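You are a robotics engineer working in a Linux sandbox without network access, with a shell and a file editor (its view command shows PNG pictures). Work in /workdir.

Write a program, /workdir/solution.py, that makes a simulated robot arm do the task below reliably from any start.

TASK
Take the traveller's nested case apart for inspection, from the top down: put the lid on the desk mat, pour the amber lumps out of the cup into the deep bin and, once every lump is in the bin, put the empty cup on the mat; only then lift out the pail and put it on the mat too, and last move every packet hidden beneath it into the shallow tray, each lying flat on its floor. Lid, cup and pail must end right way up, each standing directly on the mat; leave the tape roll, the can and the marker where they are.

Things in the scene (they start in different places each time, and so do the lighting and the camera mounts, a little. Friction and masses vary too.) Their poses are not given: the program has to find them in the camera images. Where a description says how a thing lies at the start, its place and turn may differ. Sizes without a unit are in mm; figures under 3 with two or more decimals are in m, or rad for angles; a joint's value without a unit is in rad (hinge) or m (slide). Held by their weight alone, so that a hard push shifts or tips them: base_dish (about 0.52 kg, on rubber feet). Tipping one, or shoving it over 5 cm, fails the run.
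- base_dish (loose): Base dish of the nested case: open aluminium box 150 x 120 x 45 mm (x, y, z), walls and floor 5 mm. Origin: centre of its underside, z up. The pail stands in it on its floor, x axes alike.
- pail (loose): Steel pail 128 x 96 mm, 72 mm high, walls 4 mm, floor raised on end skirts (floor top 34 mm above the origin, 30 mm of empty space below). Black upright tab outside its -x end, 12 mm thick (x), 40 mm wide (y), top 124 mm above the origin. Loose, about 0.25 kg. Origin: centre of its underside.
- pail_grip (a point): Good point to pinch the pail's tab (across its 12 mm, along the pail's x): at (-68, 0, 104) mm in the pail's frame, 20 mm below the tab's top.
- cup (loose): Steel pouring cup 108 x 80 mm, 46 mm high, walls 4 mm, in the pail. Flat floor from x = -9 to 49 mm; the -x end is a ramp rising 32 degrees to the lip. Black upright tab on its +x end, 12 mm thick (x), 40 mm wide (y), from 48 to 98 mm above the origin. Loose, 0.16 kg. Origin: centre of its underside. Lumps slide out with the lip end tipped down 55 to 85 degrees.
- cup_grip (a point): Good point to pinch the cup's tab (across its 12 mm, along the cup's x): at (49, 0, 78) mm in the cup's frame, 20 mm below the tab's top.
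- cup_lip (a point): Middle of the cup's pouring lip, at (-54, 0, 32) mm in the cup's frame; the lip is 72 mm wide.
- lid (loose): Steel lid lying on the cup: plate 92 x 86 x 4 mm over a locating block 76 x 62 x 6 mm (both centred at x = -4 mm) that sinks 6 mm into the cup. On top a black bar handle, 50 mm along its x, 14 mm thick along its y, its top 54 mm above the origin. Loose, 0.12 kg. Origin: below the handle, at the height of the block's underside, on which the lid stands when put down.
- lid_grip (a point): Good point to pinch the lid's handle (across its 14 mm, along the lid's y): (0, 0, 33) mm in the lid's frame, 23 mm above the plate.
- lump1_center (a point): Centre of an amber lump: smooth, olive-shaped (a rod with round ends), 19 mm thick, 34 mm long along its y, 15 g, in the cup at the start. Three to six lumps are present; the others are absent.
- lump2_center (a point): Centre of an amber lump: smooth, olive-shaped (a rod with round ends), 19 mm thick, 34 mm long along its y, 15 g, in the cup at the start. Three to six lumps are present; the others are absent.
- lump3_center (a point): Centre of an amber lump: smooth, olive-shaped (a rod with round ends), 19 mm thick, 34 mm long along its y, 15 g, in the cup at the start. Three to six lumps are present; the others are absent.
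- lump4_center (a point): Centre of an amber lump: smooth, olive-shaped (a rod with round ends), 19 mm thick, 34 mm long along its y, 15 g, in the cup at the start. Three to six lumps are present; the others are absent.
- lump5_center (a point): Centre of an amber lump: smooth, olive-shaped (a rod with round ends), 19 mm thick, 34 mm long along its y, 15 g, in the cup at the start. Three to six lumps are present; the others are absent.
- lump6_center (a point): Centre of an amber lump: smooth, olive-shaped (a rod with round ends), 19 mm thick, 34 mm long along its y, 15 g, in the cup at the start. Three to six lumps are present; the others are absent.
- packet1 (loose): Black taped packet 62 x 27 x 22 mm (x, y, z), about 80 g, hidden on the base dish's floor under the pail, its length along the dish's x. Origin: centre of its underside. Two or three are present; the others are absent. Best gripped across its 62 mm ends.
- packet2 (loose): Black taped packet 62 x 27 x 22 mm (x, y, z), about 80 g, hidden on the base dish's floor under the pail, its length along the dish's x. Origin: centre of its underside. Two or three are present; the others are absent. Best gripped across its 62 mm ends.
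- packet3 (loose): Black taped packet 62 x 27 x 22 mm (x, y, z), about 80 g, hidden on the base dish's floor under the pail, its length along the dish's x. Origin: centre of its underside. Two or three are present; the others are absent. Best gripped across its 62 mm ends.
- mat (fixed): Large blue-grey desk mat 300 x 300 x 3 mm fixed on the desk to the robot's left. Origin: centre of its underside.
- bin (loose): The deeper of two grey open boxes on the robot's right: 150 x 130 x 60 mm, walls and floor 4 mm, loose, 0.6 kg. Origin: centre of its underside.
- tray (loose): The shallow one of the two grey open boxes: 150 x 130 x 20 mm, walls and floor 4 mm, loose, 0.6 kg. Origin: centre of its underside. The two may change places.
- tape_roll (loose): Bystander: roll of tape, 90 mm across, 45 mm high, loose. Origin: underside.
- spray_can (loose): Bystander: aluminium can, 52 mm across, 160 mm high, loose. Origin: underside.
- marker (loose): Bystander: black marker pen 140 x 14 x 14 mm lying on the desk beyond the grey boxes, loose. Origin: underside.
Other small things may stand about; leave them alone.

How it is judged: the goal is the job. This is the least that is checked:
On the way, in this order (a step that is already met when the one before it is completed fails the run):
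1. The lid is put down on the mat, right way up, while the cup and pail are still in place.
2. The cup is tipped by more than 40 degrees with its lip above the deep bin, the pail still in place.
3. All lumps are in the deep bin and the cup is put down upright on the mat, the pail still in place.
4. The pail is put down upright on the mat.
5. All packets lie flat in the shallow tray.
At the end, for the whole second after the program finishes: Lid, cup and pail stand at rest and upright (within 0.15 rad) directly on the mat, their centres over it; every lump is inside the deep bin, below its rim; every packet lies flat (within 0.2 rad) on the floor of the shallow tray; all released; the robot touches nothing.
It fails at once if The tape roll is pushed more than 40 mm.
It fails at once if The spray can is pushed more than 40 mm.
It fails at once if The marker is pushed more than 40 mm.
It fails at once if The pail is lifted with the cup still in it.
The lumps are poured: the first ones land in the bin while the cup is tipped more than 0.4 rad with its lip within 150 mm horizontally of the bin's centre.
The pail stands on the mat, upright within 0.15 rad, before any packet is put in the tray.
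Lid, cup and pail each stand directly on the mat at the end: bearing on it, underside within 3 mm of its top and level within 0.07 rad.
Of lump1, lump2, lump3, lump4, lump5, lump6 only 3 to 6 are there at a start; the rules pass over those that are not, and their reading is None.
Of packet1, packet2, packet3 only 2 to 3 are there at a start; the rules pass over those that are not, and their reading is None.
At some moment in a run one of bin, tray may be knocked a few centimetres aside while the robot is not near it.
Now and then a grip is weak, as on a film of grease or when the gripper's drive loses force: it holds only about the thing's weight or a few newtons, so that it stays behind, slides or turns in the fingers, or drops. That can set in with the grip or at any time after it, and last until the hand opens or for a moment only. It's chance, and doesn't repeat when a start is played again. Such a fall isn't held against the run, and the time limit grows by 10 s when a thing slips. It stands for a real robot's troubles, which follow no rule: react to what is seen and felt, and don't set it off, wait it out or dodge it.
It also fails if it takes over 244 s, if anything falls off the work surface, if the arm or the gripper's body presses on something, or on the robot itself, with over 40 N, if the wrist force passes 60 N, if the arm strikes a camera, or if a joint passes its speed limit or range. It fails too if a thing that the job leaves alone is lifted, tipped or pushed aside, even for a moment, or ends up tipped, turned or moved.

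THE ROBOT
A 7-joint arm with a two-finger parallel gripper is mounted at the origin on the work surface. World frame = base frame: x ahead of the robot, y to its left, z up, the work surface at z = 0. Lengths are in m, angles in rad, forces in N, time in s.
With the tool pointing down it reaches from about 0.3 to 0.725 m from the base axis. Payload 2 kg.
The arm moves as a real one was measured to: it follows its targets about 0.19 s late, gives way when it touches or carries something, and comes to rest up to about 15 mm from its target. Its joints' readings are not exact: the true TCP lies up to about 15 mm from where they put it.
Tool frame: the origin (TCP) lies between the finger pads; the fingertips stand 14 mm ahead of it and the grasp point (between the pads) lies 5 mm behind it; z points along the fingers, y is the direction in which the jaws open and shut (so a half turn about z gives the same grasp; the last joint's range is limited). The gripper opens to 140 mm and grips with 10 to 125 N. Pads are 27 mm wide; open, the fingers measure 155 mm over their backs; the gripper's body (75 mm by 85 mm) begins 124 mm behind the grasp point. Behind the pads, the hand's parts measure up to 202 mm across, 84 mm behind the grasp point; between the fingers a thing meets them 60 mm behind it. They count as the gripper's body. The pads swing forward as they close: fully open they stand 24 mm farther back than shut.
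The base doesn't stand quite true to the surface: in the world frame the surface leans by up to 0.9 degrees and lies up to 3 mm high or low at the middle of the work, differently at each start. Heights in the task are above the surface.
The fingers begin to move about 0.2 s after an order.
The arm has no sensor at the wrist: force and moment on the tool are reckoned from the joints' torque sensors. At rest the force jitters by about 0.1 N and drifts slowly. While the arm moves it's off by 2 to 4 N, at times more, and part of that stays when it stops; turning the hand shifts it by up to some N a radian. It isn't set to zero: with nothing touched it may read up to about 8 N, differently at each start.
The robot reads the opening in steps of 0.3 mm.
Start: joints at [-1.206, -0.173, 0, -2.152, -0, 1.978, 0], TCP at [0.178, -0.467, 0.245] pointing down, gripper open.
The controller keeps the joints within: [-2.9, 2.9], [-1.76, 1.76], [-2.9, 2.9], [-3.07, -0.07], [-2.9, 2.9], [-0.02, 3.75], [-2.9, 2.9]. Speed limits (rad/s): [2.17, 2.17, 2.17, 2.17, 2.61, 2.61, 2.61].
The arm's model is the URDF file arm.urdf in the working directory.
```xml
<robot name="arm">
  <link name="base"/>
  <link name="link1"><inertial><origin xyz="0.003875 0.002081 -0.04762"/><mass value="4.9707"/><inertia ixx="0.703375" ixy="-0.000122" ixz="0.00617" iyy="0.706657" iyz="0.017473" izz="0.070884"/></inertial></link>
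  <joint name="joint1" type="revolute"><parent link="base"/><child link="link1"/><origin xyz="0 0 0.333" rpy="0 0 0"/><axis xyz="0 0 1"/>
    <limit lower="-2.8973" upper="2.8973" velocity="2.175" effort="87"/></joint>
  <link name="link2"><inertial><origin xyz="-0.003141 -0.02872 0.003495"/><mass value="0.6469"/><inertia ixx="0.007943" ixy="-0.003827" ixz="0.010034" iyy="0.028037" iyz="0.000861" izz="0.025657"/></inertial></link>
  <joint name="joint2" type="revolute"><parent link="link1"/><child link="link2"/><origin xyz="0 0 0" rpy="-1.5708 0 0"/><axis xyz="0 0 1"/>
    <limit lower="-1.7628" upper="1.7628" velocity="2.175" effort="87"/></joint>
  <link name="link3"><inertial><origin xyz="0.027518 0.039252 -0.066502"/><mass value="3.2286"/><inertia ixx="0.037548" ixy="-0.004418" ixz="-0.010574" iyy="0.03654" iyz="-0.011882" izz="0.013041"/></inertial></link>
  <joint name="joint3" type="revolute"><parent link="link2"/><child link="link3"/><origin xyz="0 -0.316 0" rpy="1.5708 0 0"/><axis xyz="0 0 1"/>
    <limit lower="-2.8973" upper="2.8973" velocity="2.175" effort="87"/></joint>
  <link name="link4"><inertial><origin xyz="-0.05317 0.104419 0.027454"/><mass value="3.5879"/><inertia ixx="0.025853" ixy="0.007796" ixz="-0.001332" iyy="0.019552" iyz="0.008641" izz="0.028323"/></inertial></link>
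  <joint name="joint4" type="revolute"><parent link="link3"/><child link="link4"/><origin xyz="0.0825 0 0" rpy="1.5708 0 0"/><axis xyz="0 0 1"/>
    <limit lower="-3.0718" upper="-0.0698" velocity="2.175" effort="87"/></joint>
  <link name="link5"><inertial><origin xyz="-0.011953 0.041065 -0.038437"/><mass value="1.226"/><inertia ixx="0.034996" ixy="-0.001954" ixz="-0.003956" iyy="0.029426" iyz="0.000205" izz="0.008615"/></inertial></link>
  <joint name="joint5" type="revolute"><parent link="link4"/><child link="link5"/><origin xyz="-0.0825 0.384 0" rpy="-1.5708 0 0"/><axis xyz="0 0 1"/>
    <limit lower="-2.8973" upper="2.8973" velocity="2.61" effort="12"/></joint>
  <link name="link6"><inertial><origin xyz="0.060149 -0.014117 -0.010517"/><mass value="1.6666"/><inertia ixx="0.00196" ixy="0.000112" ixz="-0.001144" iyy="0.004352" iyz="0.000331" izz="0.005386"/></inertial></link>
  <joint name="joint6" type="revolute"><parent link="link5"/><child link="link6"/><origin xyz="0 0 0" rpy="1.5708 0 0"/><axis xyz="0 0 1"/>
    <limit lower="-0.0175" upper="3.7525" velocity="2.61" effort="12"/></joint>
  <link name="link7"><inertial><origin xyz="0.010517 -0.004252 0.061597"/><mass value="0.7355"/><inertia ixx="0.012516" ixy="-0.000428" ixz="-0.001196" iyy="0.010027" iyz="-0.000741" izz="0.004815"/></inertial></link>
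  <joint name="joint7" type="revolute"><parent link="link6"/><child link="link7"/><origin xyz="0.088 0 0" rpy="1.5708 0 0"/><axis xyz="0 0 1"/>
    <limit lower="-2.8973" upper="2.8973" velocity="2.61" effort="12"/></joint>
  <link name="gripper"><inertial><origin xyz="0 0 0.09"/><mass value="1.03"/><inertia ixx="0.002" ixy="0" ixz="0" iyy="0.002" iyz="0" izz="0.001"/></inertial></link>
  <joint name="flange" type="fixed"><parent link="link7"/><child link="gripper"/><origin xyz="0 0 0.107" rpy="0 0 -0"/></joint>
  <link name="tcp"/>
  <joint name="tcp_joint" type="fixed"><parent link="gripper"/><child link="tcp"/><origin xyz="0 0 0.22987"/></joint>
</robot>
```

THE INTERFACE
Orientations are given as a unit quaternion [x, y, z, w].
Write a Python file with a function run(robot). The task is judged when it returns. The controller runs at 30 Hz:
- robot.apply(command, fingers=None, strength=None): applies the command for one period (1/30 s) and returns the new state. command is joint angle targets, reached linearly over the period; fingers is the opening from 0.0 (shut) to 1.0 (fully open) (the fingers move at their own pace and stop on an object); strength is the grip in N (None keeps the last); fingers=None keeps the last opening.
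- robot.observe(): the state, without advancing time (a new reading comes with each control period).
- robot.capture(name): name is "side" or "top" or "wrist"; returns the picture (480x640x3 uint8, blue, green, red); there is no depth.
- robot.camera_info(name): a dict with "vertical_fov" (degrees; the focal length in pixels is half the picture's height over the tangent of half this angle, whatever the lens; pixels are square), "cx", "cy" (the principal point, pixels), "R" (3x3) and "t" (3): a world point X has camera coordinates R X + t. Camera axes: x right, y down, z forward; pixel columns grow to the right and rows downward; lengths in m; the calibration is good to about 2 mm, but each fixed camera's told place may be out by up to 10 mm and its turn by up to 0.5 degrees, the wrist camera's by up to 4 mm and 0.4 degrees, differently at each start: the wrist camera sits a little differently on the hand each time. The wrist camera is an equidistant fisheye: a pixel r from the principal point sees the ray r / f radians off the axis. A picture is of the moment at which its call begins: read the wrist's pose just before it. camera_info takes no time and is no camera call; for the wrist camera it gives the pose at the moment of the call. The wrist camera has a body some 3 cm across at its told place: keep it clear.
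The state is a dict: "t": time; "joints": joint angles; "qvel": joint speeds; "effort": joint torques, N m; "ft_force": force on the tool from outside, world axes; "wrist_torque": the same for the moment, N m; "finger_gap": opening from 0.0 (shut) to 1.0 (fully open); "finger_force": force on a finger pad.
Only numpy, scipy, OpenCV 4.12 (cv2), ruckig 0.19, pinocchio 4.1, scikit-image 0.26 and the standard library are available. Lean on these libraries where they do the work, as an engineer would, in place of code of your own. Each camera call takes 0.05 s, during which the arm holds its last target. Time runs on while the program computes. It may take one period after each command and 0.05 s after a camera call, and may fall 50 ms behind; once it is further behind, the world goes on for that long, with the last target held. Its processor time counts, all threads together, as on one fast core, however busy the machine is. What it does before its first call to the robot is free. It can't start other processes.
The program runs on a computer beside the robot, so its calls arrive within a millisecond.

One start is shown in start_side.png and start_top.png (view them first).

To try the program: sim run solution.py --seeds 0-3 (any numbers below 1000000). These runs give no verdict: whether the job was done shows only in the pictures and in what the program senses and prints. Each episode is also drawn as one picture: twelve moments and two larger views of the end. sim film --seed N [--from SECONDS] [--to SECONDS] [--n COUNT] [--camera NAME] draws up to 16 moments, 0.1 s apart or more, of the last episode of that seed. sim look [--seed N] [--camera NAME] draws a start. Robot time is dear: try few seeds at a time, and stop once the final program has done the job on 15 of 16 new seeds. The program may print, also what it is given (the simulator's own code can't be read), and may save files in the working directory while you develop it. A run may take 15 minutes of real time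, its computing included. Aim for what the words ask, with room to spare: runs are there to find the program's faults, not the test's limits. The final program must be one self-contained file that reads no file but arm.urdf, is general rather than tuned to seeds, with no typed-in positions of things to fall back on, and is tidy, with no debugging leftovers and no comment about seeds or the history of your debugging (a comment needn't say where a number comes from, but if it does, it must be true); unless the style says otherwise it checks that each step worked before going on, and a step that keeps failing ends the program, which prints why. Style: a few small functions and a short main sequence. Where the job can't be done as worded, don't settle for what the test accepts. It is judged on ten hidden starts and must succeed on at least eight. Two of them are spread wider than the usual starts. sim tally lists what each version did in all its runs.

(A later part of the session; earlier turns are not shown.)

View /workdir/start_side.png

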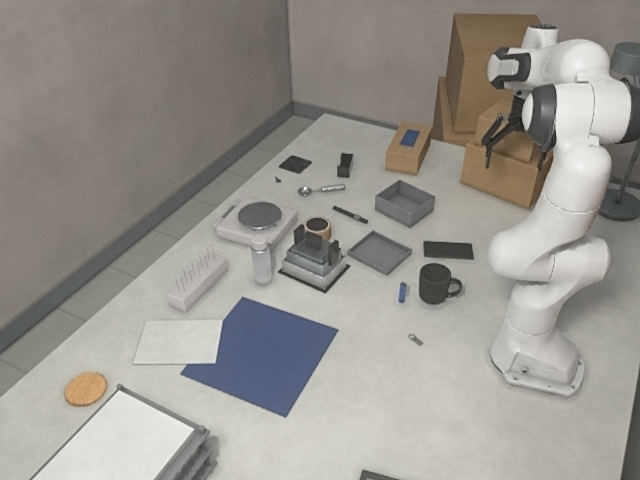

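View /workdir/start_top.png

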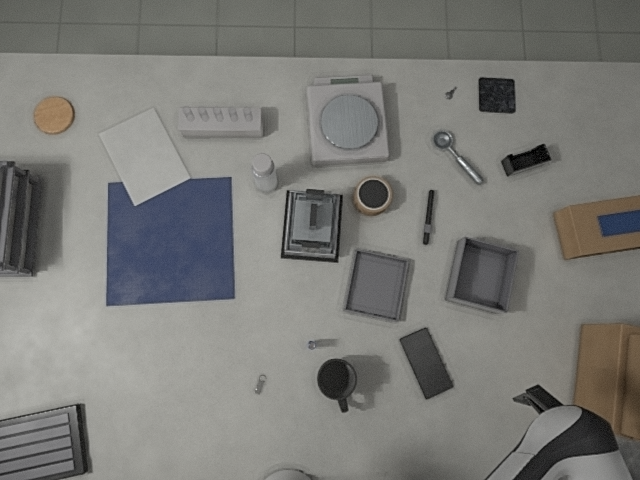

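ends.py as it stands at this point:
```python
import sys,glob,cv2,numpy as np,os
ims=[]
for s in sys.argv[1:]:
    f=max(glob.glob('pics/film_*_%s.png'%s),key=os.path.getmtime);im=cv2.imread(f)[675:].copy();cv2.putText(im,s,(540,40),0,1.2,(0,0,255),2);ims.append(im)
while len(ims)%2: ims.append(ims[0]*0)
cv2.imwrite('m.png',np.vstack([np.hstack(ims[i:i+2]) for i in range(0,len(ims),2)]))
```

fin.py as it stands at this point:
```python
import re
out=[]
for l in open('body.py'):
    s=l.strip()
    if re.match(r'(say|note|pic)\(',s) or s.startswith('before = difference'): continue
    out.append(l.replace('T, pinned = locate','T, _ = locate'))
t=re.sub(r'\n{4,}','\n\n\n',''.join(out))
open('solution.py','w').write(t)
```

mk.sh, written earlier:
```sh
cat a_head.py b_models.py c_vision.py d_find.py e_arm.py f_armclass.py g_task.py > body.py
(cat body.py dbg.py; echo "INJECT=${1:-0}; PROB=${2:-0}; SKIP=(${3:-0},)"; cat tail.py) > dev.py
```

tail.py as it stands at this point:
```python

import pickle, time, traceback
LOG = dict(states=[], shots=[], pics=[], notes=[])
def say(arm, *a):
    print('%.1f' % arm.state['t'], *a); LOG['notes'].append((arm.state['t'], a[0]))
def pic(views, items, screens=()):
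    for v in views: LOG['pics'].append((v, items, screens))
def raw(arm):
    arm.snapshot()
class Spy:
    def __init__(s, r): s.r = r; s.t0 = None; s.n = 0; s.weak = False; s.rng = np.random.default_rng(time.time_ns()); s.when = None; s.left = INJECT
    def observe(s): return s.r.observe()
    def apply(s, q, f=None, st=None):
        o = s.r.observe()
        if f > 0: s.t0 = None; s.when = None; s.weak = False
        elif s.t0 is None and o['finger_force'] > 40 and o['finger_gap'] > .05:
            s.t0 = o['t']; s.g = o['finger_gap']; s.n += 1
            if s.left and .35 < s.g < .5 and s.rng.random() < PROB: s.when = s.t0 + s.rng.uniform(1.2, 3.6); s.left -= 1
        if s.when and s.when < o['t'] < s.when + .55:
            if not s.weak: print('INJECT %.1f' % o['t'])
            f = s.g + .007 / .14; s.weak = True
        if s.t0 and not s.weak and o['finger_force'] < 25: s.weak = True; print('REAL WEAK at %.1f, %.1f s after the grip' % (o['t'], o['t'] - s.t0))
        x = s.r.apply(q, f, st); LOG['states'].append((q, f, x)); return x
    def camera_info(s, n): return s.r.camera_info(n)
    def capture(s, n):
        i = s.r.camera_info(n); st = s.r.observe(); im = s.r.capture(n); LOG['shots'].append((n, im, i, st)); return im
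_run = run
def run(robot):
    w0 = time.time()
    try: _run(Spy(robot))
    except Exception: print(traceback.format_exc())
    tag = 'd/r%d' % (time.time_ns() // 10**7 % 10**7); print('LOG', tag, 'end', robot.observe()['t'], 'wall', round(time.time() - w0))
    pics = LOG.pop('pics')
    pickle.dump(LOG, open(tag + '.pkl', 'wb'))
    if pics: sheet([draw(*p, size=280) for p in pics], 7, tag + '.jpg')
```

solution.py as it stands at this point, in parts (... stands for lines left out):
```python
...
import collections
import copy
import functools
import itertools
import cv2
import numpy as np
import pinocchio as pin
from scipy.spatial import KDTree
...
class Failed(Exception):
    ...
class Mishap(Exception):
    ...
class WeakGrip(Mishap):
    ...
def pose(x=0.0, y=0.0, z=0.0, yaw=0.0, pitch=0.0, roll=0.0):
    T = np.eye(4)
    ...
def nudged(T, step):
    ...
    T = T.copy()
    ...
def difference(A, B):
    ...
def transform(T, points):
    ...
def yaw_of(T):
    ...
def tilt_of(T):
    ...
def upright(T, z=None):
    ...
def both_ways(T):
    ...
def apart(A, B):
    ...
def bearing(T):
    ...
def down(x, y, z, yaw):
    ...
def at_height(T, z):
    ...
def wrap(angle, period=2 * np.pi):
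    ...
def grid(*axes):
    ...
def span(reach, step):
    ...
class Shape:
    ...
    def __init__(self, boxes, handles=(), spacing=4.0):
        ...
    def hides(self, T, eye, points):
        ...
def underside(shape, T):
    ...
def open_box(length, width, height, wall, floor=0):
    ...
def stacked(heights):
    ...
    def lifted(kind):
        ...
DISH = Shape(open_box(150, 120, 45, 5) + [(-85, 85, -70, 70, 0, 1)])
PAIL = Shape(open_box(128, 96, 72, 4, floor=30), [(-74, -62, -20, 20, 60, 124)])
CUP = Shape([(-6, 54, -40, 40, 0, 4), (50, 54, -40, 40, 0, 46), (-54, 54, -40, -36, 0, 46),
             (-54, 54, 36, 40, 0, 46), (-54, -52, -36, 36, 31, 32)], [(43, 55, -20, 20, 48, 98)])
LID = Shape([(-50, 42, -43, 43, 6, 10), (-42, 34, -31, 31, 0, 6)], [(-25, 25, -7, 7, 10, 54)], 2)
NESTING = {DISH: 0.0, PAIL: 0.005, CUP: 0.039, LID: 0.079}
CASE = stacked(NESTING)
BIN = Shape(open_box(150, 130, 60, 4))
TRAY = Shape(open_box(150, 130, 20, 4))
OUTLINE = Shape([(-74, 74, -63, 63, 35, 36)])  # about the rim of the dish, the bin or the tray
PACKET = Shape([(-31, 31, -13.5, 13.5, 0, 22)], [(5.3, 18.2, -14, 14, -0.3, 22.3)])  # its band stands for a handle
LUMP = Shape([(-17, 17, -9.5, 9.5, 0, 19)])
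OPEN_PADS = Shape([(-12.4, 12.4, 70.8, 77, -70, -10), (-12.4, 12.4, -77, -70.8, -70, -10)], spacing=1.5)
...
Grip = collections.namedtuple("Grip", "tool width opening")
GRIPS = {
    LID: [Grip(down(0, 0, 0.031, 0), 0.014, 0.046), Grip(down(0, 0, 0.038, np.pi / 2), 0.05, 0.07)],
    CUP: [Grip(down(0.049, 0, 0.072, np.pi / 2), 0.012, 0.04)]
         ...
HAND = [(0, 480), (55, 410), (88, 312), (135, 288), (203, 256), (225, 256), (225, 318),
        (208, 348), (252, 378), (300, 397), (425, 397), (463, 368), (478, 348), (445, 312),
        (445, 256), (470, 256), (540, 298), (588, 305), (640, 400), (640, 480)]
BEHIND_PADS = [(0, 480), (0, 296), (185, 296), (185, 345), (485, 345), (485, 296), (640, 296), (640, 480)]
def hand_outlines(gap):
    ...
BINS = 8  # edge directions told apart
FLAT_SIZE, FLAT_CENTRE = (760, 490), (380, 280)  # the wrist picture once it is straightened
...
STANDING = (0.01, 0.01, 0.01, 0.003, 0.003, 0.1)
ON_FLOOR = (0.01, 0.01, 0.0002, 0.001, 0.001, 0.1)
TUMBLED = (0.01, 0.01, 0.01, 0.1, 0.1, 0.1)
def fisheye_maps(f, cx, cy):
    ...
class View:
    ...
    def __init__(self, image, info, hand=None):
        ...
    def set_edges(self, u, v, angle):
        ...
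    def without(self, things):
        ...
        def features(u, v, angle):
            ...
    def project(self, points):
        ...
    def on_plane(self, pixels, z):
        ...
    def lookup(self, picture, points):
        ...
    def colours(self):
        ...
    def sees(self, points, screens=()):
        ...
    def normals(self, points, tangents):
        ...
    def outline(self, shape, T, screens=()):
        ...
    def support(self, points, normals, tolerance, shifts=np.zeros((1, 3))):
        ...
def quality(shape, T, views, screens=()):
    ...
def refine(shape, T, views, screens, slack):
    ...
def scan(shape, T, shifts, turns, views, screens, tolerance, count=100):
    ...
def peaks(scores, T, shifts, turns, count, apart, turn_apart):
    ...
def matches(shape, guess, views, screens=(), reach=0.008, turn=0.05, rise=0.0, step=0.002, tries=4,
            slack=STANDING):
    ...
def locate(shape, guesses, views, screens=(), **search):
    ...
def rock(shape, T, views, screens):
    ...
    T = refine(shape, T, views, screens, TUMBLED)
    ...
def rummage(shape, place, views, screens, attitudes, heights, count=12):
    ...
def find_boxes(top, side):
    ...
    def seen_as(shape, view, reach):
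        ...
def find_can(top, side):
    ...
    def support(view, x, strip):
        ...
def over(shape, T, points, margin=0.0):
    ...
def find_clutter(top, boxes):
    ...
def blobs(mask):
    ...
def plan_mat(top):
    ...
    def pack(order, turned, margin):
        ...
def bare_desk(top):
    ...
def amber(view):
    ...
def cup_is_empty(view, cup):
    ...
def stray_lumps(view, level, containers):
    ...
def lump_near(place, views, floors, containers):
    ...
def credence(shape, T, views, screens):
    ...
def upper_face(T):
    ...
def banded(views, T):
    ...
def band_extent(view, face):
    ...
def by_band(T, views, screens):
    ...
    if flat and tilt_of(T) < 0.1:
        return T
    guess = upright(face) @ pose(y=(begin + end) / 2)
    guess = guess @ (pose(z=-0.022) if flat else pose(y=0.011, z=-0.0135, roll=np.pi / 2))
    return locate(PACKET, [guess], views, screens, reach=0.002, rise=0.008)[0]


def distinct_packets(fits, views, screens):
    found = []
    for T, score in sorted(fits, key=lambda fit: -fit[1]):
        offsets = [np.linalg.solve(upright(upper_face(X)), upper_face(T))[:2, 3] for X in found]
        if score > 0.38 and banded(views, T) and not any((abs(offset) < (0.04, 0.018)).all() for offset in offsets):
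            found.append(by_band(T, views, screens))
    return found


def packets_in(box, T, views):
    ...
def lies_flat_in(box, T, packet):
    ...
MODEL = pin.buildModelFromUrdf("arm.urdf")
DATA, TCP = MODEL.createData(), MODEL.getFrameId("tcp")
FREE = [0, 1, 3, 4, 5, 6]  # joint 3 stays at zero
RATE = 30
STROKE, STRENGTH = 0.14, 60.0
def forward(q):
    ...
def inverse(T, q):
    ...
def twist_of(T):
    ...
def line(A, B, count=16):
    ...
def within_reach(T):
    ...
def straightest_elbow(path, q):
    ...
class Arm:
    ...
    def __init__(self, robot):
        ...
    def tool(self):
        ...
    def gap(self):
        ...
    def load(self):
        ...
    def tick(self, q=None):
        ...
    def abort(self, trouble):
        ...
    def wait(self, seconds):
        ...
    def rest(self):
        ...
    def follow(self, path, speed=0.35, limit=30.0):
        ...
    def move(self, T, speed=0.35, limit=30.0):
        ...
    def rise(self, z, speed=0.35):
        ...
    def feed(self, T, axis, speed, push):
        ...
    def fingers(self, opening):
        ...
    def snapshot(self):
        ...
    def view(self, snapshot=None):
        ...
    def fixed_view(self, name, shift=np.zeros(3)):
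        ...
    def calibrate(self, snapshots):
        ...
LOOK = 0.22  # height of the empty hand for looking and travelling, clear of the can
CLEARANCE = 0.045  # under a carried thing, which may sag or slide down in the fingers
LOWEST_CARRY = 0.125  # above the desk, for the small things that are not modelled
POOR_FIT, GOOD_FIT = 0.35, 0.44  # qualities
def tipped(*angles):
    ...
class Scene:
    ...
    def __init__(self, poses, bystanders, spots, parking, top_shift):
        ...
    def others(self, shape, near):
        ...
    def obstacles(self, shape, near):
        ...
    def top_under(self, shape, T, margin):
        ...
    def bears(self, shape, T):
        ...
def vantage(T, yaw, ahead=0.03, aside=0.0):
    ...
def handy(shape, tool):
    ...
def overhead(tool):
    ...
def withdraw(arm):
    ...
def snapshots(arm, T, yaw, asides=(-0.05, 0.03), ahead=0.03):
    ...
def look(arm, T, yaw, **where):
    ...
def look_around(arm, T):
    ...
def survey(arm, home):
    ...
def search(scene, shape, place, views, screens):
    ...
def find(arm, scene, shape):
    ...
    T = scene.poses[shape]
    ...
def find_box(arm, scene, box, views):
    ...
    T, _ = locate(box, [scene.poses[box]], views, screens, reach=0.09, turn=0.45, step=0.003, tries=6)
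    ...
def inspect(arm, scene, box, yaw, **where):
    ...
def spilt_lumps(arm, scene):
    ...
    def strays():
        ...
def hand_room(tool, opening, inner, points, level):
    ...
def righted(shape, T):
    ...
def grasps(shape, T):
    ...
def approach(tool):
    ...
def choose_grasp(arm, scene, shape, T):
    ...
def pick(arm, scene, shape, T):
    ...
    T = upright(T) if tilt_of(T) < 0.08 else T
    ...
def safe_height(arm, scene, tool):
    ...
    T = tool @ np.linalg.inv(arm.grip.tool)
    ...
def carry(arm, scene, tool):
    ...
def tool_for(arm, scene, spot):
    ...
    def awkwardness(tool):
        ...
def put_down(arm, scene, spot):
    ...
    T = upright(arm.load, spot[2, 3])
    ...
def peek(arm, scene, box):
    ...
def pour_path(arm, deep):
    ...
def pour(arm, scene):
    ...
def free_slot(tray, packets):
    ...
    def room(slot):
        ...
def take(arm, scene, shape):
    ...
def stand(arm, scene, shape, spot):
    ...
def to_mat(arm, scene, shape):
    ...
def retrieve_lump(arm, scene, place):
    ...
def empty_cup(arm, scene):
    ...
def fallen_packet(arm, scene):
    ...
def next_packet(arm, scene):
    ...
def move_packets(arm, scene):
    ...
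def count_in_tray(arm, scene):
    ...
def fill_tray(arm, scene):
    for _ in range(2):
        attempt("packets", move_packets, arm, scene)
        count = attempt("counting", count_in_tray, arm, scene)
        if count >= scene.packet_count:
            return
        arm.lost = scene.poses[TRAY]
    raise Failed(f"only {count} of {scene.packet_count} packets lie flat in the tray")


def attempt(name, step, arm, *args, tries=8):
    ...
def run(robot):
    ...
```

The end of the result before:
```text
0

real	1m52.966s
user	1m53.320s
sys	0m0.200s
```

```bash
cd /workdir && sed -i 's/uniform(1.2, 3.6)/uniform(1.1, 2.2)/' tail.py && sh mk.sh 2 1.0 && sim run dev.py --seeds 103,202 > o.txt 2>&1; grep -v "parking\|cost 0.0 \| find \| box \|closer" o.txt | cut -c1-200; sim tally | tail -1; python3 ends.py 103 202
```

View /workdir/m.png

```text
seed 103: ran (155.16 s, 7.49 s of it while the program computed)
  peaks (forces smoothed over 0.04 s; joint_speed as a share of its limit): {'wrist_N': 10.18, 'joint_speed': 0.53}
  printed:
    6.4 case (507.0 102.6 -0.0 yaw 0.353 tilt 0.001) (522.3 80.8 -4.9 yaw 0.328 tilt 0.004) 0.5254748316193706 [-0.0023  0.0016 -0.0001]
    12.8 grip [ 0.0002 -0.0001 -0.0009 -0.0001  0.0013 -0.001 ] 0.012539999999999999 59.71903770029185
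    18.1 touch [ 0.0015  0.0007 -0.0016  0.0027 -0.0037 -0.0004]
    29.3 grip [ 0.0001 -0.0002 -0.0009 -0.0001  0.0009  0.0011] 0.01089 58.72314691543579
    51.9 touch [ 0.0003  0.0003 -0.0011  0.0021 -0.0005  0.0007]
    61.5 grip [ 0.0002 -0.0003 -0.001  -0.0004  0.0017  0.001 ] 0.010559999999999998 61.61141395568848
    67.4 touch [ 0.0031  0.0035 -0.0014  0.0114 -0.011  -0.0019]
        band 27.0
        band 27.0
        band 27.5
    74.3 packets (509.7 108.5 6.6 yaw 0.349 tilt 0.000) (516.6 79.0 6.6 yaw 0.306 tilt 0.000) (532.0 51.6 6.6 yaw 0.285 tilt 0.000)
        grasp cost 0.12 width 0.062 tilt 0.0 lean 0.0
    78.4 grip [-0.0002  0.0001 -0.0014 -0.0007  0.0012  0.0036] 0.05907 61.23757351699169
    INJECT 79.9
    81 s, packets: it slipped out of the fingers
        band 28.0
        band 29.0
        band 27.0
    84.7 packets (532.8 49.7 6.4 yaw 0.383 tilt 0.000) (518.2 73.0 6.4 yaw 0.392 tilt 0.000) (508.1 110.7 6.4 yaw 0.164 tilt 0.000)
        grasp cost 0.22 width 0.062 tilt 0.0 lean 0.0
    88.9 grip [-0.0002  0.0002 -0.0013 -0.      0.0014 -0.0005] 0.05907 61.295240472492196
    INJECT 90.2
    91 s, packets: it slipped out of the fingers
        band 28.0
        band 29.0
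        band 27.0
    94.8 packets (532.8 49.7 6.3 yaw 0.383 tilt 0.000) (518.2 73.1 6.3 yaw 0.393 tilt 0.000) (513.5 111.9 6.3 yaw 0.188 tilt 0.000)
        grasp cost 0.14 width 0.062 tilt 0.0 lean 0.0
    99.0 grip [-0.0001  0.0001 -0.0013 -0.0001  0.0013 -0.0011] 0.05907 61.386570312897675
    107.6 touch [ 0.0004 -0.0003 -0.0013 -0.0017 -0.0008 -0.0003]
        band 32.5
        band 27.5
    113.4 packets (518.4 72.6 7.7 yaw 0.381 tilt 0.000) (532.2 51.4 7.7 yaw 0.342 tilt 0.000)
        grasp cost 0.24 width 0.062 tilt 0.0 lean 0.0
    117.8 grip [ 0.0002 -0.0004 -0.0013 -0.0009  0.0013  0.0016] 0.05907 61.315282016876154
        band 27.0
    125.3 touch [ 0.0003 -0.0007  0.0009 -0.003  -0.0007  0.0002]
        band 27.5
    131.1 packets (533.2 49.0 6.1 yaw 0.380 tilt 0.000)
        grasp cost 0.01 width 0.062 tilt 0.0 lean 0.0
    135.5 grip [-0.0001 -0.0001 -0.0013 -0.0005  0.0012  0.0018] 0.05907 61.32088217244018
        band 27.5
        band 27.0
    143.1 touch [ 0.0006 -0.0004 -0.0009 -0.0021 -0.0012 -0.0003]
    148.9 packets
        band 27.5
        band 27.0
        band 28.5
    153.1 final (2.7 2.2 4.0 yaw -1.588 tilt 0.000) (-39.3 2.7 4.0 yaw -1.602 tilt 0.000) (47.5 0.8 4.0 yaw -1.607 tilt 0.000)
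    Done.
    LOG d/r2765866 end 153.525 wall 468
seed 202: ran (152.52 s, 8.11 s of it while the program computed)
  peaks (forces smoothed over 0.04 s; joint_speed as a share of its limit): {'wrist_N': 12.88, 'joint_speed': 0.53}
  printed:
    6.2 case (535.3 1.0 -0.0 yaw 0.243 tilt 0.001) (543.0 -5.7 -2.3 yaw 0.230 tilt 0.010) 0.5530801849231871 [-0.003  -0.0019 -0.0015]
    12.5 grip [ 0.0002  0.     -0.0009  0.0002  0.0013 -0.0009] 0.012539999999999999 59.06971335411072
    17.9 touch [ 0.0013  0.0006 -0.0005  0.0026 -0.0033 -0.0006]
    29.2 grip [ 0.0001 -0.0002 -0.0008 -0.0001  0.0008  0.0011] 0.010559999999999998 58.74736189842224
    54.9 touch [ 0.0003  0.0003 -0.0002  0.0021 -0.0006  0.0006]
    64.8 grip [ 0.0001 -0.0006 -0.001  -0.0017  0.0017  0.0017] 0.010559999999999998 62.14867830276489
    70.9 touch [ 0.0024  0.002   0.0005  0.0063 -0.009  -0.0011]
        band 26.5
        band 26.5
        band 22.0
    78.2 packets (543.4 -38.7 8.2 yaw 0.226 tilt 0.000) (537.3 -8.6 8.2 yaw 0.243 tilt 0.000) (536.6 32.5 15.5 yaw 0.245 tilt 1.571)
        grasp cost 1.16 width 0.062 tilt 0.37 lean 0.6
    82.5 grip [ 0.0001  0.0011  0.0074 -0.005  -0.0024  0.0011] 0.05808 64.2444041280396
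    INJECT 83.8
    85 s, packets: it slipped out of the fingers
        band 25.0
        band 27.0
        band 27.0
    88.5 packets (549.7 23.9 7.6 yaw 0.247 tilt 0.000) (548.7 -9.7 7.6 yaw 0.222 tilt 0.000) (543.5 -38.9 7.6 yaw 0.245 tilt 0.000)
        grasp cost 0.06 width 0.062 tilt 0.0 lean 0.0
    92.6 grip [-0.0001  0.0002 -0.0013  0.0012  0.0012  0.0006] 0.05907 61.311378479003906
    INJECT 93.7
    94 s, packets: it slipped out of the fingers
        band 26.0
        band 26.5
        band 27.0
    98.3 packets (554.4 24.4 8.0 yaw 0.263 tilt 0.000) (543.3 -38.6 8.0 yaw 0.220 tilt 0.000) (548.6 -9.9 8.0 yaw 0.223 tilt 0.000)
        grasp cost 0.1 width 0.062 tilt 0.0 lean 0.0
    102.5 grip [-0.0001  0.0006 -0.0013  0.0011  0.0012  0.0003] 0.05907 61.893674936145544
    109.2 touch [ 0.0009 -0.0002 -0.001  -0.0005 -0.0027 -0.001 ]
        band 27.5
        band 26.5
    114.2 packets (548.5 -9.7 8.1 yaw 0.228 tilt 0.000) (543.3 -38.5 8.1 yaw 0.217 tilt 0.000)
        grasp cost 0.17 width 0.062 tilt 0.0 lean 0.0
    118.3 grip [-0.0001  0.0003 -0.0013  0.0011  0.0012  0.0007] 0.05907 61.08537606429309
        band 27.0
    125.1 touch [ 0.0006 -0.0005 -0.001  -0.0009 -0.0021 -0.0012]
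        band 27.5
    130.2 packets (543.4 -38.5 8.1 yaw 0.169 tilt 0.000)
    134.6 grip [-0.0001  0.0002 -0.0013  0.001   0.0011  0.0009] 0.05907 61.5999762537831
        band 27.5
        band 27.0
    141.3 touch [ 0.0006 -0.0006 -0.0005 -0.0008 -0.0023 -0.0012]
    146.3 packets
        band 28.5
        band 27.5
        band 28.0
    150.2 final (6.8 -3.0 4.1 yaw -1.541 tilt 0.000) (-37.3 -2.5 4.1 yaw -1.598 tilt 0.000) (48.9 -3.2 4.1 yaw -1.585 tilt 0.000)
    Done.
    LOG d/r2767075 end 150.9917 wall 481
seed 103 drawn, picture: /workdir/pics/film_60_103.png
seed 202 drawn, picture: /workdir/pics/film_60_202.png
2 run
version 15, dev.py: 2 runs, on seeds 103,202; peak wrist force 13 N, highest fall 81 mm, largest shift of a thing to be left alone 0 mm
```

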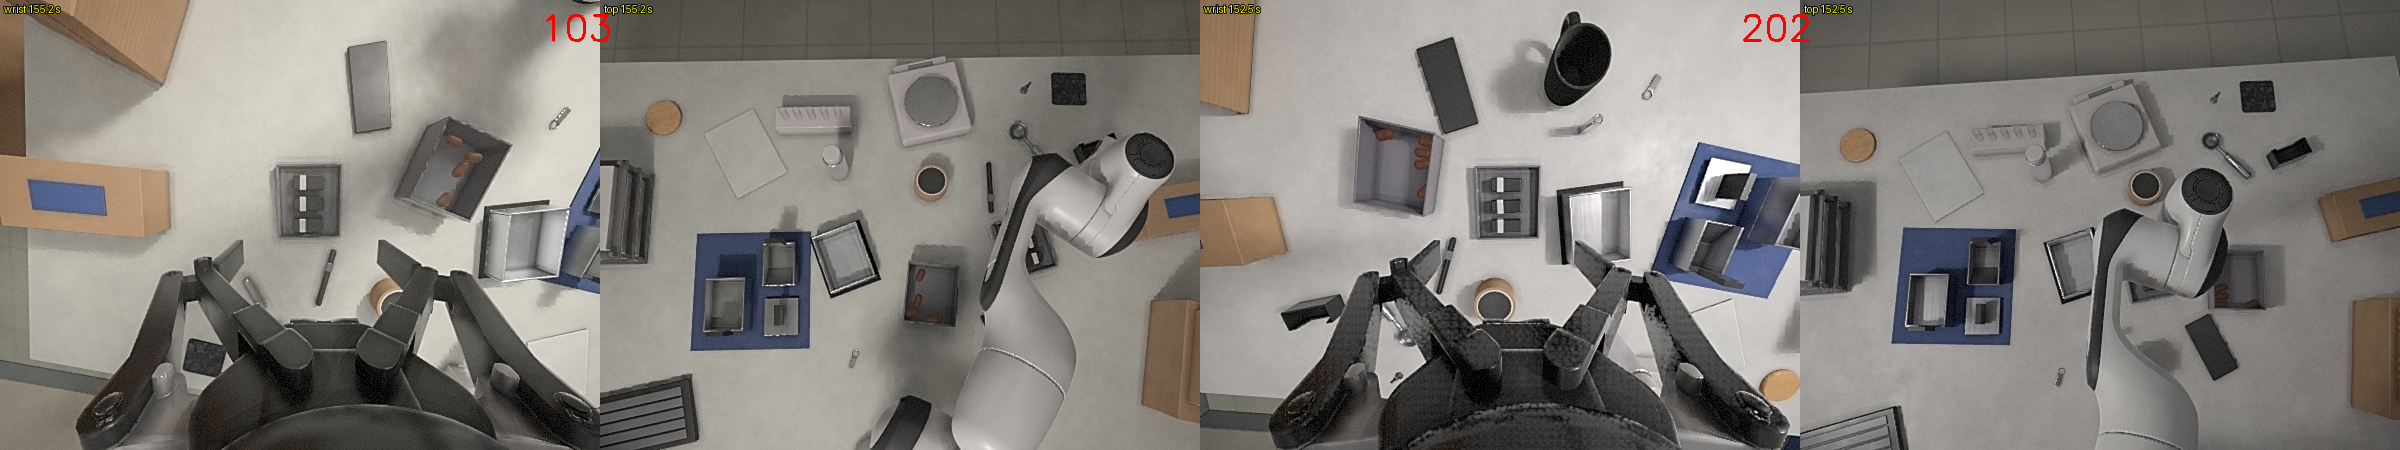

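```bash
cd /workdir && cat > t30.py <<'E'
exec(open('ld.py').read())
def pair(tag,m,t):
    L=pickle.load(open('d/%s.pkl'%tag,'rb'));tt=np.array([s[3]['t'] for s in L['shots']]);k=abs(tt-t).argmin();V=[]
    for n,im,i,st in L['shots'][k-1:k+1]:
        H=forward(st['joints']);i=dict(i);i['t']=i['t']-i['R']@H[:3,:3]@np.array(m);V.append(View(im,i,hand_outlines(st['finger_gap']*.14)))
    return V
ims=[]
for tag,m,t,T in [('r2767075',[-.003,-.0019,-.0015],78.2,pose(.538,.022,.0082,.245)),('r2767075',[-.003,-.0019,-.0015],88.5,pose(.5497,.0239,.0076,.247)),('r2553491',[.0001,-.0002,.001],96,pose(.4839,-.0258,.0163,-.309,roll=np.pi/2)),('r2553491',[.0001,-.0002,.001],110.5,pose(.4865,-.0367,.0166,-.447,roll=np.pi/2))]:
    V=pair(tag,m,t);T,s=locate(PACKET,[T,T@pose(y=.002),T@pose(z=.022,roll=np.pi)][:2],V,slack=ON_FLOOR);F=upper_face(T);print(show(T),s)
    for v in V:
        ims.append(draw(v,[(PACKET,T)],r=45,size=450));a=span(.022,.001)
        print(np.ptp(band_extent(v,F)),v.lookup(v.grey,transform(F,grid([.012],a,[0]))).round().astype(int))
sheet(ims,4)
E
python3 t30.py
```

View /workdir/m.png

```text
(538.8 23.7 8.2 yaw 0.243 tilt 0.000) 0.6320956029286813
0.022000000000000002 [ 65  64  59  59  61  71  81  94 122 158 183 191 190 188 188 188 188 188 189 190 190 189 189 189 189 189 188 187 187 184 174 155 130 113 113 103  92  78  70  72  83  97
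 106 106 105]
0.0225 [ 70  84  90  76  64  68  79  98 132 132 168 186 189 187 186 186 186 187 188 188 188 188 188 188 189 188 187 186 185 181 181 169 151 136 128 119 103  88  82  82  85  95
 109 115 114]
(549.7 24.0 7.6 yaw 0.247 tilt 0.000) 0.676542672916113
0.027 [ 85  79  59  45  51  74  98 119 144 170 171 186 189 188 186 186 187 188 189 189 189 189 189 189 189 189 189 189 187 185 182 182 180 181 180 166 132  96  76  75  75  77
  79  86  97]
0.025 [ 61  51  38  34  49  72  72  92 115 148 176 188 189 187 187 187 187 187 188 188 189 188 188 188 188 188 188 188 188 187 185 183 179 169 150 127 103 103  85  79  80  81
  85  96 107]
(483.9 -25.8 16.3 yaw -0.307 tilt 1.571) 0.7033075000196383
0.0235 [113 112 112 112 111 111 110 107 104 104 117 146 172 182 182 181 181 182 183 183 183 183 183 184 183 183 183 183 183 183 184 185 184 174 162 152 150 150 153 156 159 160
 160 162 164]
0.0235 [121 117 114 113 112 109 106 100  97 110 139 168 183 185 184 183 184 184 185 185 185 186 186 186 186 185 185 185 185 186 187 188 182 168 156 153 156 160 162 164 164 164
 164 165 166]
(486.6 -36.2 16.6 yaw -0.438 tilt 1.571) 0.3773524079612365
0.023 [192 192 192 192 191 190 189 189 189 189 190 190 190 190 190 189 188 187 187 187 188 184 166 137 113 105 107 110 111 111 111 111 111 110 109 108 108 107 106 105 103 102
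 101  99  97]
0.0235 [104 105 107 108 108 105  98  98  92  92 115 147 172 183 184 183 182 182 182 182 183 184 184 183 183 183 183 183 183 185 186 186 185 177 164 149 147 149 154 158 163 165
 167 167 167]
```

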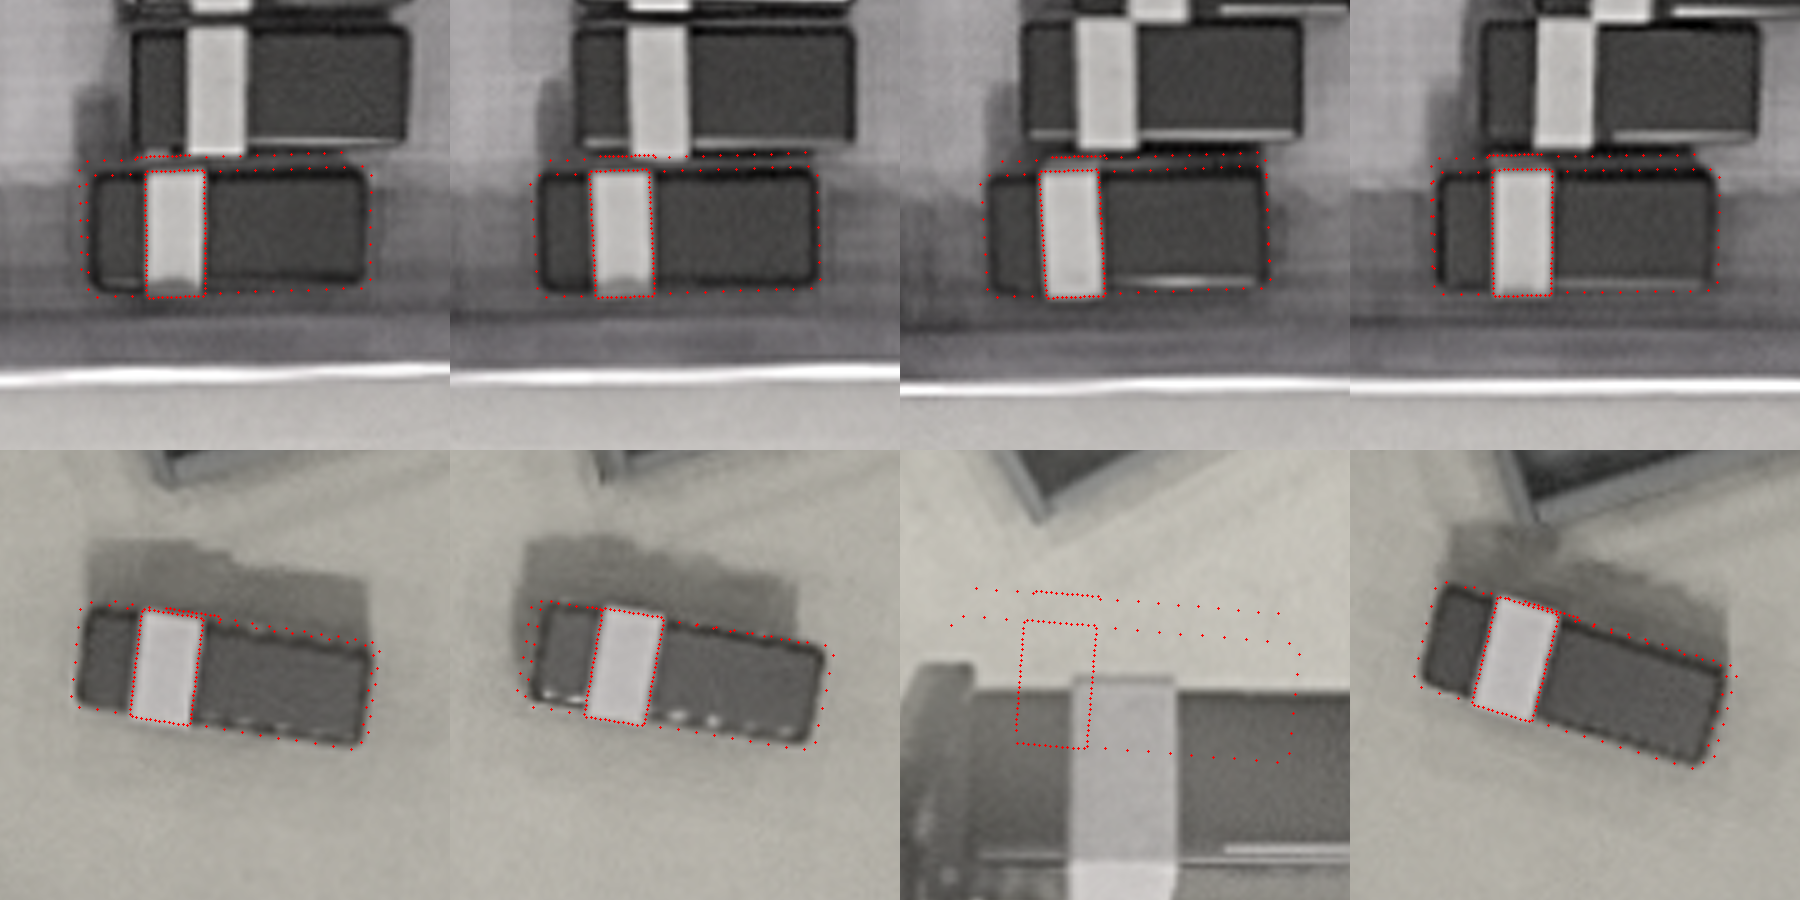

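```bash
cd /workdir && python3 - <<'E'
def sub(f,a,b):
    s=open(f).read(); assert s.count(a)==1,(f,a,s.count(a)); open(f,'w').write(s.replace(a,b))
sub('d_find.py','''def distinct_packets(fits, views, screens):
    found = []
''','''def distinct_packets(fits, views, screens):
    """The packets among the fits. One that fits flat in the dish is left so: the walls shade its band."""
    found = []
''')
sub('d_find.py','''            found.append(by_band(T, views, screens))
''','''            in_dish = any(box is DISH and lies_flat_in(box, X, T) for box, X in screens)
            found.append(T if in_dish else by_band(T, views, screens))
''')
sub('g_task.py','''    for _ in range(2):
        attempt("packets"''','''    for _ in range(3):
        attempt("packets"''')
E
sh mk.sh 0; python3 fin.py; grep -n "say(\|note(\|pic(\|show(" solution.py; awk 'length>120' solution.py; grep -n "#" solution.py | grep -v -- "-----"; sed -n '/^def pick/,$p' solution.py
cat > t31.py <<'E'
exec(open('t30.py').read().split('ims=[]')[0])
V=pair('r2767075',[-.003,-.0019,-.0015],78.2);D=locate(DISH,[pose(.543,-.0057,.003,.23)],V)[0]
print(*map(show,packets_in(DISH,upright(D),V)))
E
python3 t31.py
```

```text
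166:OUTLINE = Shape([(-74, 74, -63, 63, 35, 36)])  # about the rim of the dish, the bin or the tray
167:PACKET = Shape([(-31, 31, -13.5, 13.5, 0, 22)], [(5.3, 18.2, -14, 14, -0.3, 22.3)])  # its band stands for a handle
171:# The tool's pose in the thing's frame, the gap expected when gripping, and the opening to come with.
172:# The first grip of each thing is the usual one; the others are for when it has toppled.
185:# What the wide open hand covers in the wrist picture (pixels), with and without its pads.
201:BINS = 8  # edge directions told apart
202:FLAT_SIZE, FLAT_CENTRE = (760, 490), (380, 280)  # the wrist picture once it is straightened
204:# How far refine() lets x, y, z and the three turns go.
654:FREE = [0, 1, 3, 4, 5, 6]  # joint 3 stays at zero
712:        self.trim = np.zeros(6)  # added to the goal against friction and sag
714:        self.held, self.grip = None, None  # the shape in the hand, and how it is held
715:        self.last_felt = None  # its pose when the pads last pressed on it
716:        self.wary = False  # whether a weak grip stops the move
717:        self.lost = None  # the pose of a thing at the moment when it slipped out
718:        self.mount = np.zeros(3)  # the wrist camera's true place less its told one, in tool axes
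844:LOOK = 0.22  # height of the empty hand for looking and travelling, clear of the can
845:CLEARANCE = 0.045  # under a carried thing, which may sag or slide down in the fingers
846:LOWEST_CARRY = 0.125  # above the desk, for the small things that are not modelled
847:POOR_FIT, GOOD_FIT = 0.35, 0.44  # qualities
860:        self.bystanders = bystanders  # points on the things to be left alone
861:        self.spots = spots  # the places on the mat
862:        self.parking = parking  # where the cup may wait while it is not ready for the mat
863:        self.top_shift = top_shift  # where the wrist camera puts things, less where the top one does
864:        self.blocked = []  # tool poses that the fingers could not get down to
866:        self.not_lumps = []  # places that looked like spilt lumps from afar only
868:        self.packets = []  # the poses of those last seen
988:            T = upright(seen, T[2, 3])  # it stands as it was left, so its height is known better than it is seen
1032:    lo = np.array([(-1, inner, -0.062), (-1, -1, -0.12), (-1, -1, -0.35)])  # fingers, links, body
1187:    arm.follow(path[5:], 0.022)  # slowly, or the lumps rush out together and bounce off each other
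1232:        floors = scene.level + np.array([0, 0.004, NESTING[CUP]])  # desk, tray or dish, pail
1319:        arm.lost = scene.poses[TRAY]  # the missing one is looked for about the tray
def pick(arm, scene, shape, T):
    """Grip a thing and lift it; if the grip goes weak on the way up, put it straight back."""
    T = upright(T) if tilt_of(T) < 0.08 else T
    tool, grip = choose_grasp(arm, scene, shape, T)
    arm.opening = grip.opening
    for place in approach(tool):
        arm.move(place, limit=20)
    if shape is PACKET and tilt_of(T) < 0.08:
        views = [arm.view()]
        closer, score = locate(shape, [T], views, scene.others(shape, T), reach=0.004, slack=ON_FLOOR)
        if score > GOOD_FIT:
            tool = nudged(tool, difference(closer, T) * (1, 1, 0, 0, 0, 0.5))
    if arm.feed(tool, tool[:3, 2], 0.05, 7) and np.linalg.norm(difference(tool, arm.tool)[:3]) > 0.01:
        scene.blocked.append(tool)
        raise Mishap("the fingers came down on something")
    arm.fingers(0.0)
    if abs(arm.gap - grip.width) > 0.006:
        raise Mishap(f"the fingers closed to {arm.gap * 1000:.0f} mm")
    arm.held, arm.grip, arm.last_felt, arm.wary, start = shape, grip, T, True, arm.goal
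    try:
        arm.rise(max(start[2, 3] + 0.03, safe_height(arm, scene, start)), 0.15)
    except WeakGrip:
        arm.move(start, 0.2)
        arm.fingers(grip.opening)
        raise
    finally:
        arm.wary = False
    arm.lost, scene.blocked = None, []


def safe_height(arm, scene, tool):
    """The height that a tool pose needs for the load to clear what is below."""
    T = tool @ np.linalg.inv(arm.grip.tool)
    clear = max(scene.top_under(arm.held, T, 0.03) + CLEARANCE, scene.level + LOWEST_CARRY)
    return clear + tool[2, 3] - underside(arm.held, T)


def carry(arm, scene, tool):
    """Take the load to above a tool pose, as low as the things on the way allow."""
    path = [arm.goal] + line(arm.goal, tool, 20)
    needs = [safe_height(arm, scene, T) for T in path]
    heights = [max(z - 0.5 * max(0, apart(T, X) - 0.025) for X, z in zip(path, needs)) for T in path]
    arm.rise(heights[0], 0.2)
    arm.follow([within_reach(at_height(T, z)) for T, z in zip(path, heights)][1:])


def tool_for(arm, scene, spot):
    """The tool pose that stands the load in the middle of a spot, whichever way round is easier."""
    def awkwardness(tool):
        elbow = straightest_elbow(line(arm.goal, within_reach(at_height(tool, tool[2, 3] + 0.11)), 6), arm.command)
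        room = hand_room(tool, arm.grip.opening, 0, scene.obstacles(arm.held, tool), scene.level)
        return abs(twist_of(tool)) / 2 + 2 * max(-1.3, elbow) + 50 * max(0, -room)

    return min((T @ pose(*-arm.held.middle[:2]) @ arm.grip.tool for T in both_ways(spot)), key=awkwardness)


def put_down(arm, scene, spot):
    """Stand the load on a spot by touch, let go, and give its pose."""
    tool = tool_for(arm, scene, spot)
    if apart(arm.goal, tool) > 0.002 or abs(twist_of(arm.goal) - twist_of(tool)) > 0.02:
        carry(arm, scene, tool)
    arm.move(at_height(tool, tool[2, 3] + 0.045), 0.2, 18)
    if not arm.feed(at_height(tool, tool[2, 3] - 0.035), np.array([0, 0, -1]), 0.035, 3.5):
        raise Mishap("nothing was felt underneath")
    T = upright(arm.load, spot[2, 3])
    arm.fingers(arm.grip.opening)
    return T


def peek(arm, scene, box):
    """Carry the load up to the bin or the tray and see where that is now; gives the views."""
    for height in (0, 0, 0.24, 0):
        T = scene.poses[box]
        carry(arm, scene, vantage(T, bearing(T) + np.pi / 2, ahead=0.115))
        arm.rise(height)
        views = [arm.view()]
        if find_box(arm, scene, box, views) and apart(scene.poses[box], T) < 0.03:
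            return views
    raise Mishap("the box is not where it was")


def pour_path(arm, deep):
    """Tool poses that tip the cup over the middle of the bin, at a heading the arm can manage."""
    paths = [[pose(*deep[:2, 3], deep[2, 3] + 0.082 + max(0, 0.028 - 0.05 * tip), heading)
              @ pose(0.015, pitch=-tip) @ pose(0.054) @ arm.grip.tool for tip in np.linspace(0, 1.3, 16)]
             for heading in bearing(deep) - np.radians([70, 80, 90, 60, 50])]
    return min(paths, key=lambda path: max(-1.2, straightest_elbow(line(arm.goal, path[0], 6) + path, arm.command)))


def pour(arm, scene):
    peek(arm, scene, BIN)
    path = pour_path(arm, scene.poses[BIN])
    carry(arm, scene, path[0])
    arm.follow(path[:5], 0.14)
    arm.follow(path[5:], 0.022)  # slowly, or the lumps rush out together and bounce off each other
    arm.wait(0.5)
    arm.follow(path[::-1])
    if not cup_is_empty(arm.view(), arm.load):
        raise Mishap("lumps are left in the cup")
    scene.poured = True


def free_slot(tray, packets):
    """A place on the tray's floor with room for a packet and the fingers at its ends."""
    slots = [tray @ pose(x, 0, 0.004, np.pi / 2) for x in (-0.042, 0.042, 0, -0.02, 0.02, -0.05, 0.05)]
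    slots += [tray @ pose(x, y, 0.004) for y in (-0.039, 0.039, 0) for x in (0, -0.016, 0.016)]

    def room(slot):
        gaps = [abs(transform(np.linalg.solve(slot, T), PACKET.points)[:, :2]) - (0.048, 0.0135) for T in packets]
        return min([0.007] + [gap.max(1).min() for gap in gaps])

    return max(slots, key=room)


# ---------------------------------------------------------------- the steps

def take(arm, scene, shape):
    if not arm.held:
        pick(arm, scene, shape, find(arm, scene, shape)[0])


def stand(arm, scene, shape, spot):
    """Put the load down and see that it stands level on the spot; gives the views."""
    scene.poses[shape] = put_down(arm, scene, spot)
    T, views = find(arm, scene, shape)
    if tilt_of(T) > 0.07 or apart(T, spot) > 0.025:
        raise Mishap("it does not stand where it should")
    return views


def to_mat(arm, scene, shape):
    take(arm, scene, shape)
    stand(arm, scene, shape, scene.spots[shape])


def retrieve_lump(arm, scene, place):
    """Put a spilt lump back in the parked cup; tell whether there was one at the place."""
    if not arm.held:
        place, arm.lost = place if arm.lost is None else arm.lost, None
        floors = scene.level + np.array([0, 0.004, NESTING[CUP]])  # desk, tray or dish, pail
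        views = look(arm, place, bearing(place))
        for box in (BIN, TRAY):
            if apart(scene.poses[box], place) < 0.15:
                find_box(arm, scene, box, views)
        lump = lump_near(place, views, floors, [(s, scene.poses[s]) for s in (BIN, CUP)])
        if lump is None:
            return False
        scene.poured = False
        pick(arm, scene, LUMP, lump)
    tool = handy(LUMP, scene.poses[CUP] @ down(0.005, 0, 0.05, 0))
    carry(arm, scene, tool)
    arm.move(tool, 0.2, 18)
    arm.fingers(arm.grip.opening)
    return True


def empty_cup(arm, scene):
    """Pour the cup out and stand it on the mat; spilt lumps go back in it to be poured again."""
    take(arm, scene, CUP)
    if not scene.poured and np.allclose(arm.grip.tool, GRIPS[CUP][0].tool, atol=0.05):
        pour(arm, scene)
    carry(arm, scene, tool_for(arm, scene, scene.spots[CUP] if scene.poured else scene.parking))
    places = spilt_lumps(arm, scene)
    if places or not scene.poured:
        stand(arm, scene, CUP, scene.parking)
        for place in places:
            taken = 0
            while taken < 6 and attempt("lump", retrieve_lump, arm, scene, place):
                taken += 1
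            scene.not_lumps += [place] * (taken == 0)
        raise Mishap("it was parked, since not every lump was known to be in the bin")
    views = stand(arm, scene, CUP, scene.spots[CUP])
    scene.poured = all(cup_is_empty(view, scene.poses[CUP]) for view in views)
    if not scene.poured:
        raise Mishap("lumps are left in the cup")


def fallen_packet(arm, scene):
    """The pose of the packet that slipped out, or None if it lies flat in the dish or the tray."""
    views, screens = look_around(arm, arm.lost), scene.others(PACKET, arm.lost)
    attitudes = [(0, 0), (0, np.pi / 2), (0, 0.7), (0, -0.7)] + [(a, 0) for a in (-1.0, -0.65, -0.3, 0.3, 0.65, 1.0)]
    fits = rummage(PACKET, upright(arm.lost, scene.level), views, screens, attitudes, (0.003, 0.03), 24)
    scene.packets = distinct_packets(fits, views, screens)
    loose = [T for T in scene.packets if not any(lies_flat_in(box, scene.poses[box], T) for box in (DISH, TRAY))]
    return min(loose, key=lambda T: apart(T, arm.lost), default=None)


def next_packet(arm, scene):
    """The pose of the packet to be moved next, or None if the dish is empty."""
    in_dish = inspect(arm, scene, DISH, yaw_of(handy(PACKET, scene.poses[DISH] @ GRIPS[PACKET][0].tool)))
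    if scene.packet_count is None and len(in_dish) < 2:
        raise Mishap("the dish shows fewer than two packets")
    scene.packet_count = scene.packet_count or len(in_dish)
    if arm.lost is not None and len(in_dish) + scene.in_tray < scene.packet_count:
        packet = fallen_packet(arm, scene)
        if packet is not None:
            return packet
    scene.packets, arm.lost = in_dish, None
    return max(scene.packets, key=lambda T: T[:3, 3] @ arm.goal[:3, 0], default=None)


def move_packets(arm, scene):
    """Move packets to the tray until none is left outside it."""
    for _ in range(6):
        if not arm.held:
            packet = next_packet(arm, scene)
            if packet is None:
                return
            pick(arm, scene, PACKET, packet)
        views = peek(arm, scene, TRAY)
        put_down(arm, scene, free_slot(scene.poses[TRAY], packets_in(TRAY, scene.poses[TRAY], views)))
        scene.in_tray += 1
    raise Failed("packets keep turning up outside the tray")


def count_in_tray(arm, scene):
    packets = inspect(arm, scene, TRAY, wrap(yaw_of(scene.poses[TRAY]), np.pi), asides=(-0.01, 0.07))
    return sum(lies_flat_in(TRAY, scene.poses[TRAY], T) for T in packets)


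def fill_tray(arm, scene):
    for _ in range(3):
        attempt("packets", move_packets, arm, scene)
        scene.in_tray = attempt("counting", count_in_tray, arm, scene)
        if scene.in_tray >= scene.packet_count:
            return
        arm.lost = scene.poses[TRAY]  # the missing one is looked for about the tray
    raise Failed(f"only {scene.in_tray} of {scene.packet_count} packets lie flat in the tray")


def attempt(name, step, arm, *args, tries=8):
    """Do a step, starting it afresh after each mishap."""
    for _ in range(tries):
        try:
            return step(arm, *args)
        except Mishap as trouble:
            print(f"{arm.state['t']:.0f} s, {name}: {trouble}")
            if not arm.held and arm.opening == 0:
                arm.fingers(min(STROKE, arm.gap + 0.016))
    raise Failed(f"the {name} step failed {tries} times")


def run(robot):
    arm = Arm(robot)
    try:
        scene = attempt("survey", survey, arm, arm.goal)
        attempt("lid", to_mat, arm, scene, LID)
        attempt("cup", empty_cup, arm, scene)
        attempt("pail", to_mat, arm, scene, PAIL)
        fill_tray(arm, scene)
        print("Done.")
    except Failed as reason:
        print(f"Stopped: {reason}")
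(543.5 -38.6 8.5 yaw 0.226 tilt 0.000) (537.3 -8.5 8.5 yaw 0.241 tilt 0.000) (539.9 19.4 8.5 yaw 0.238 tilt 0.000)
```

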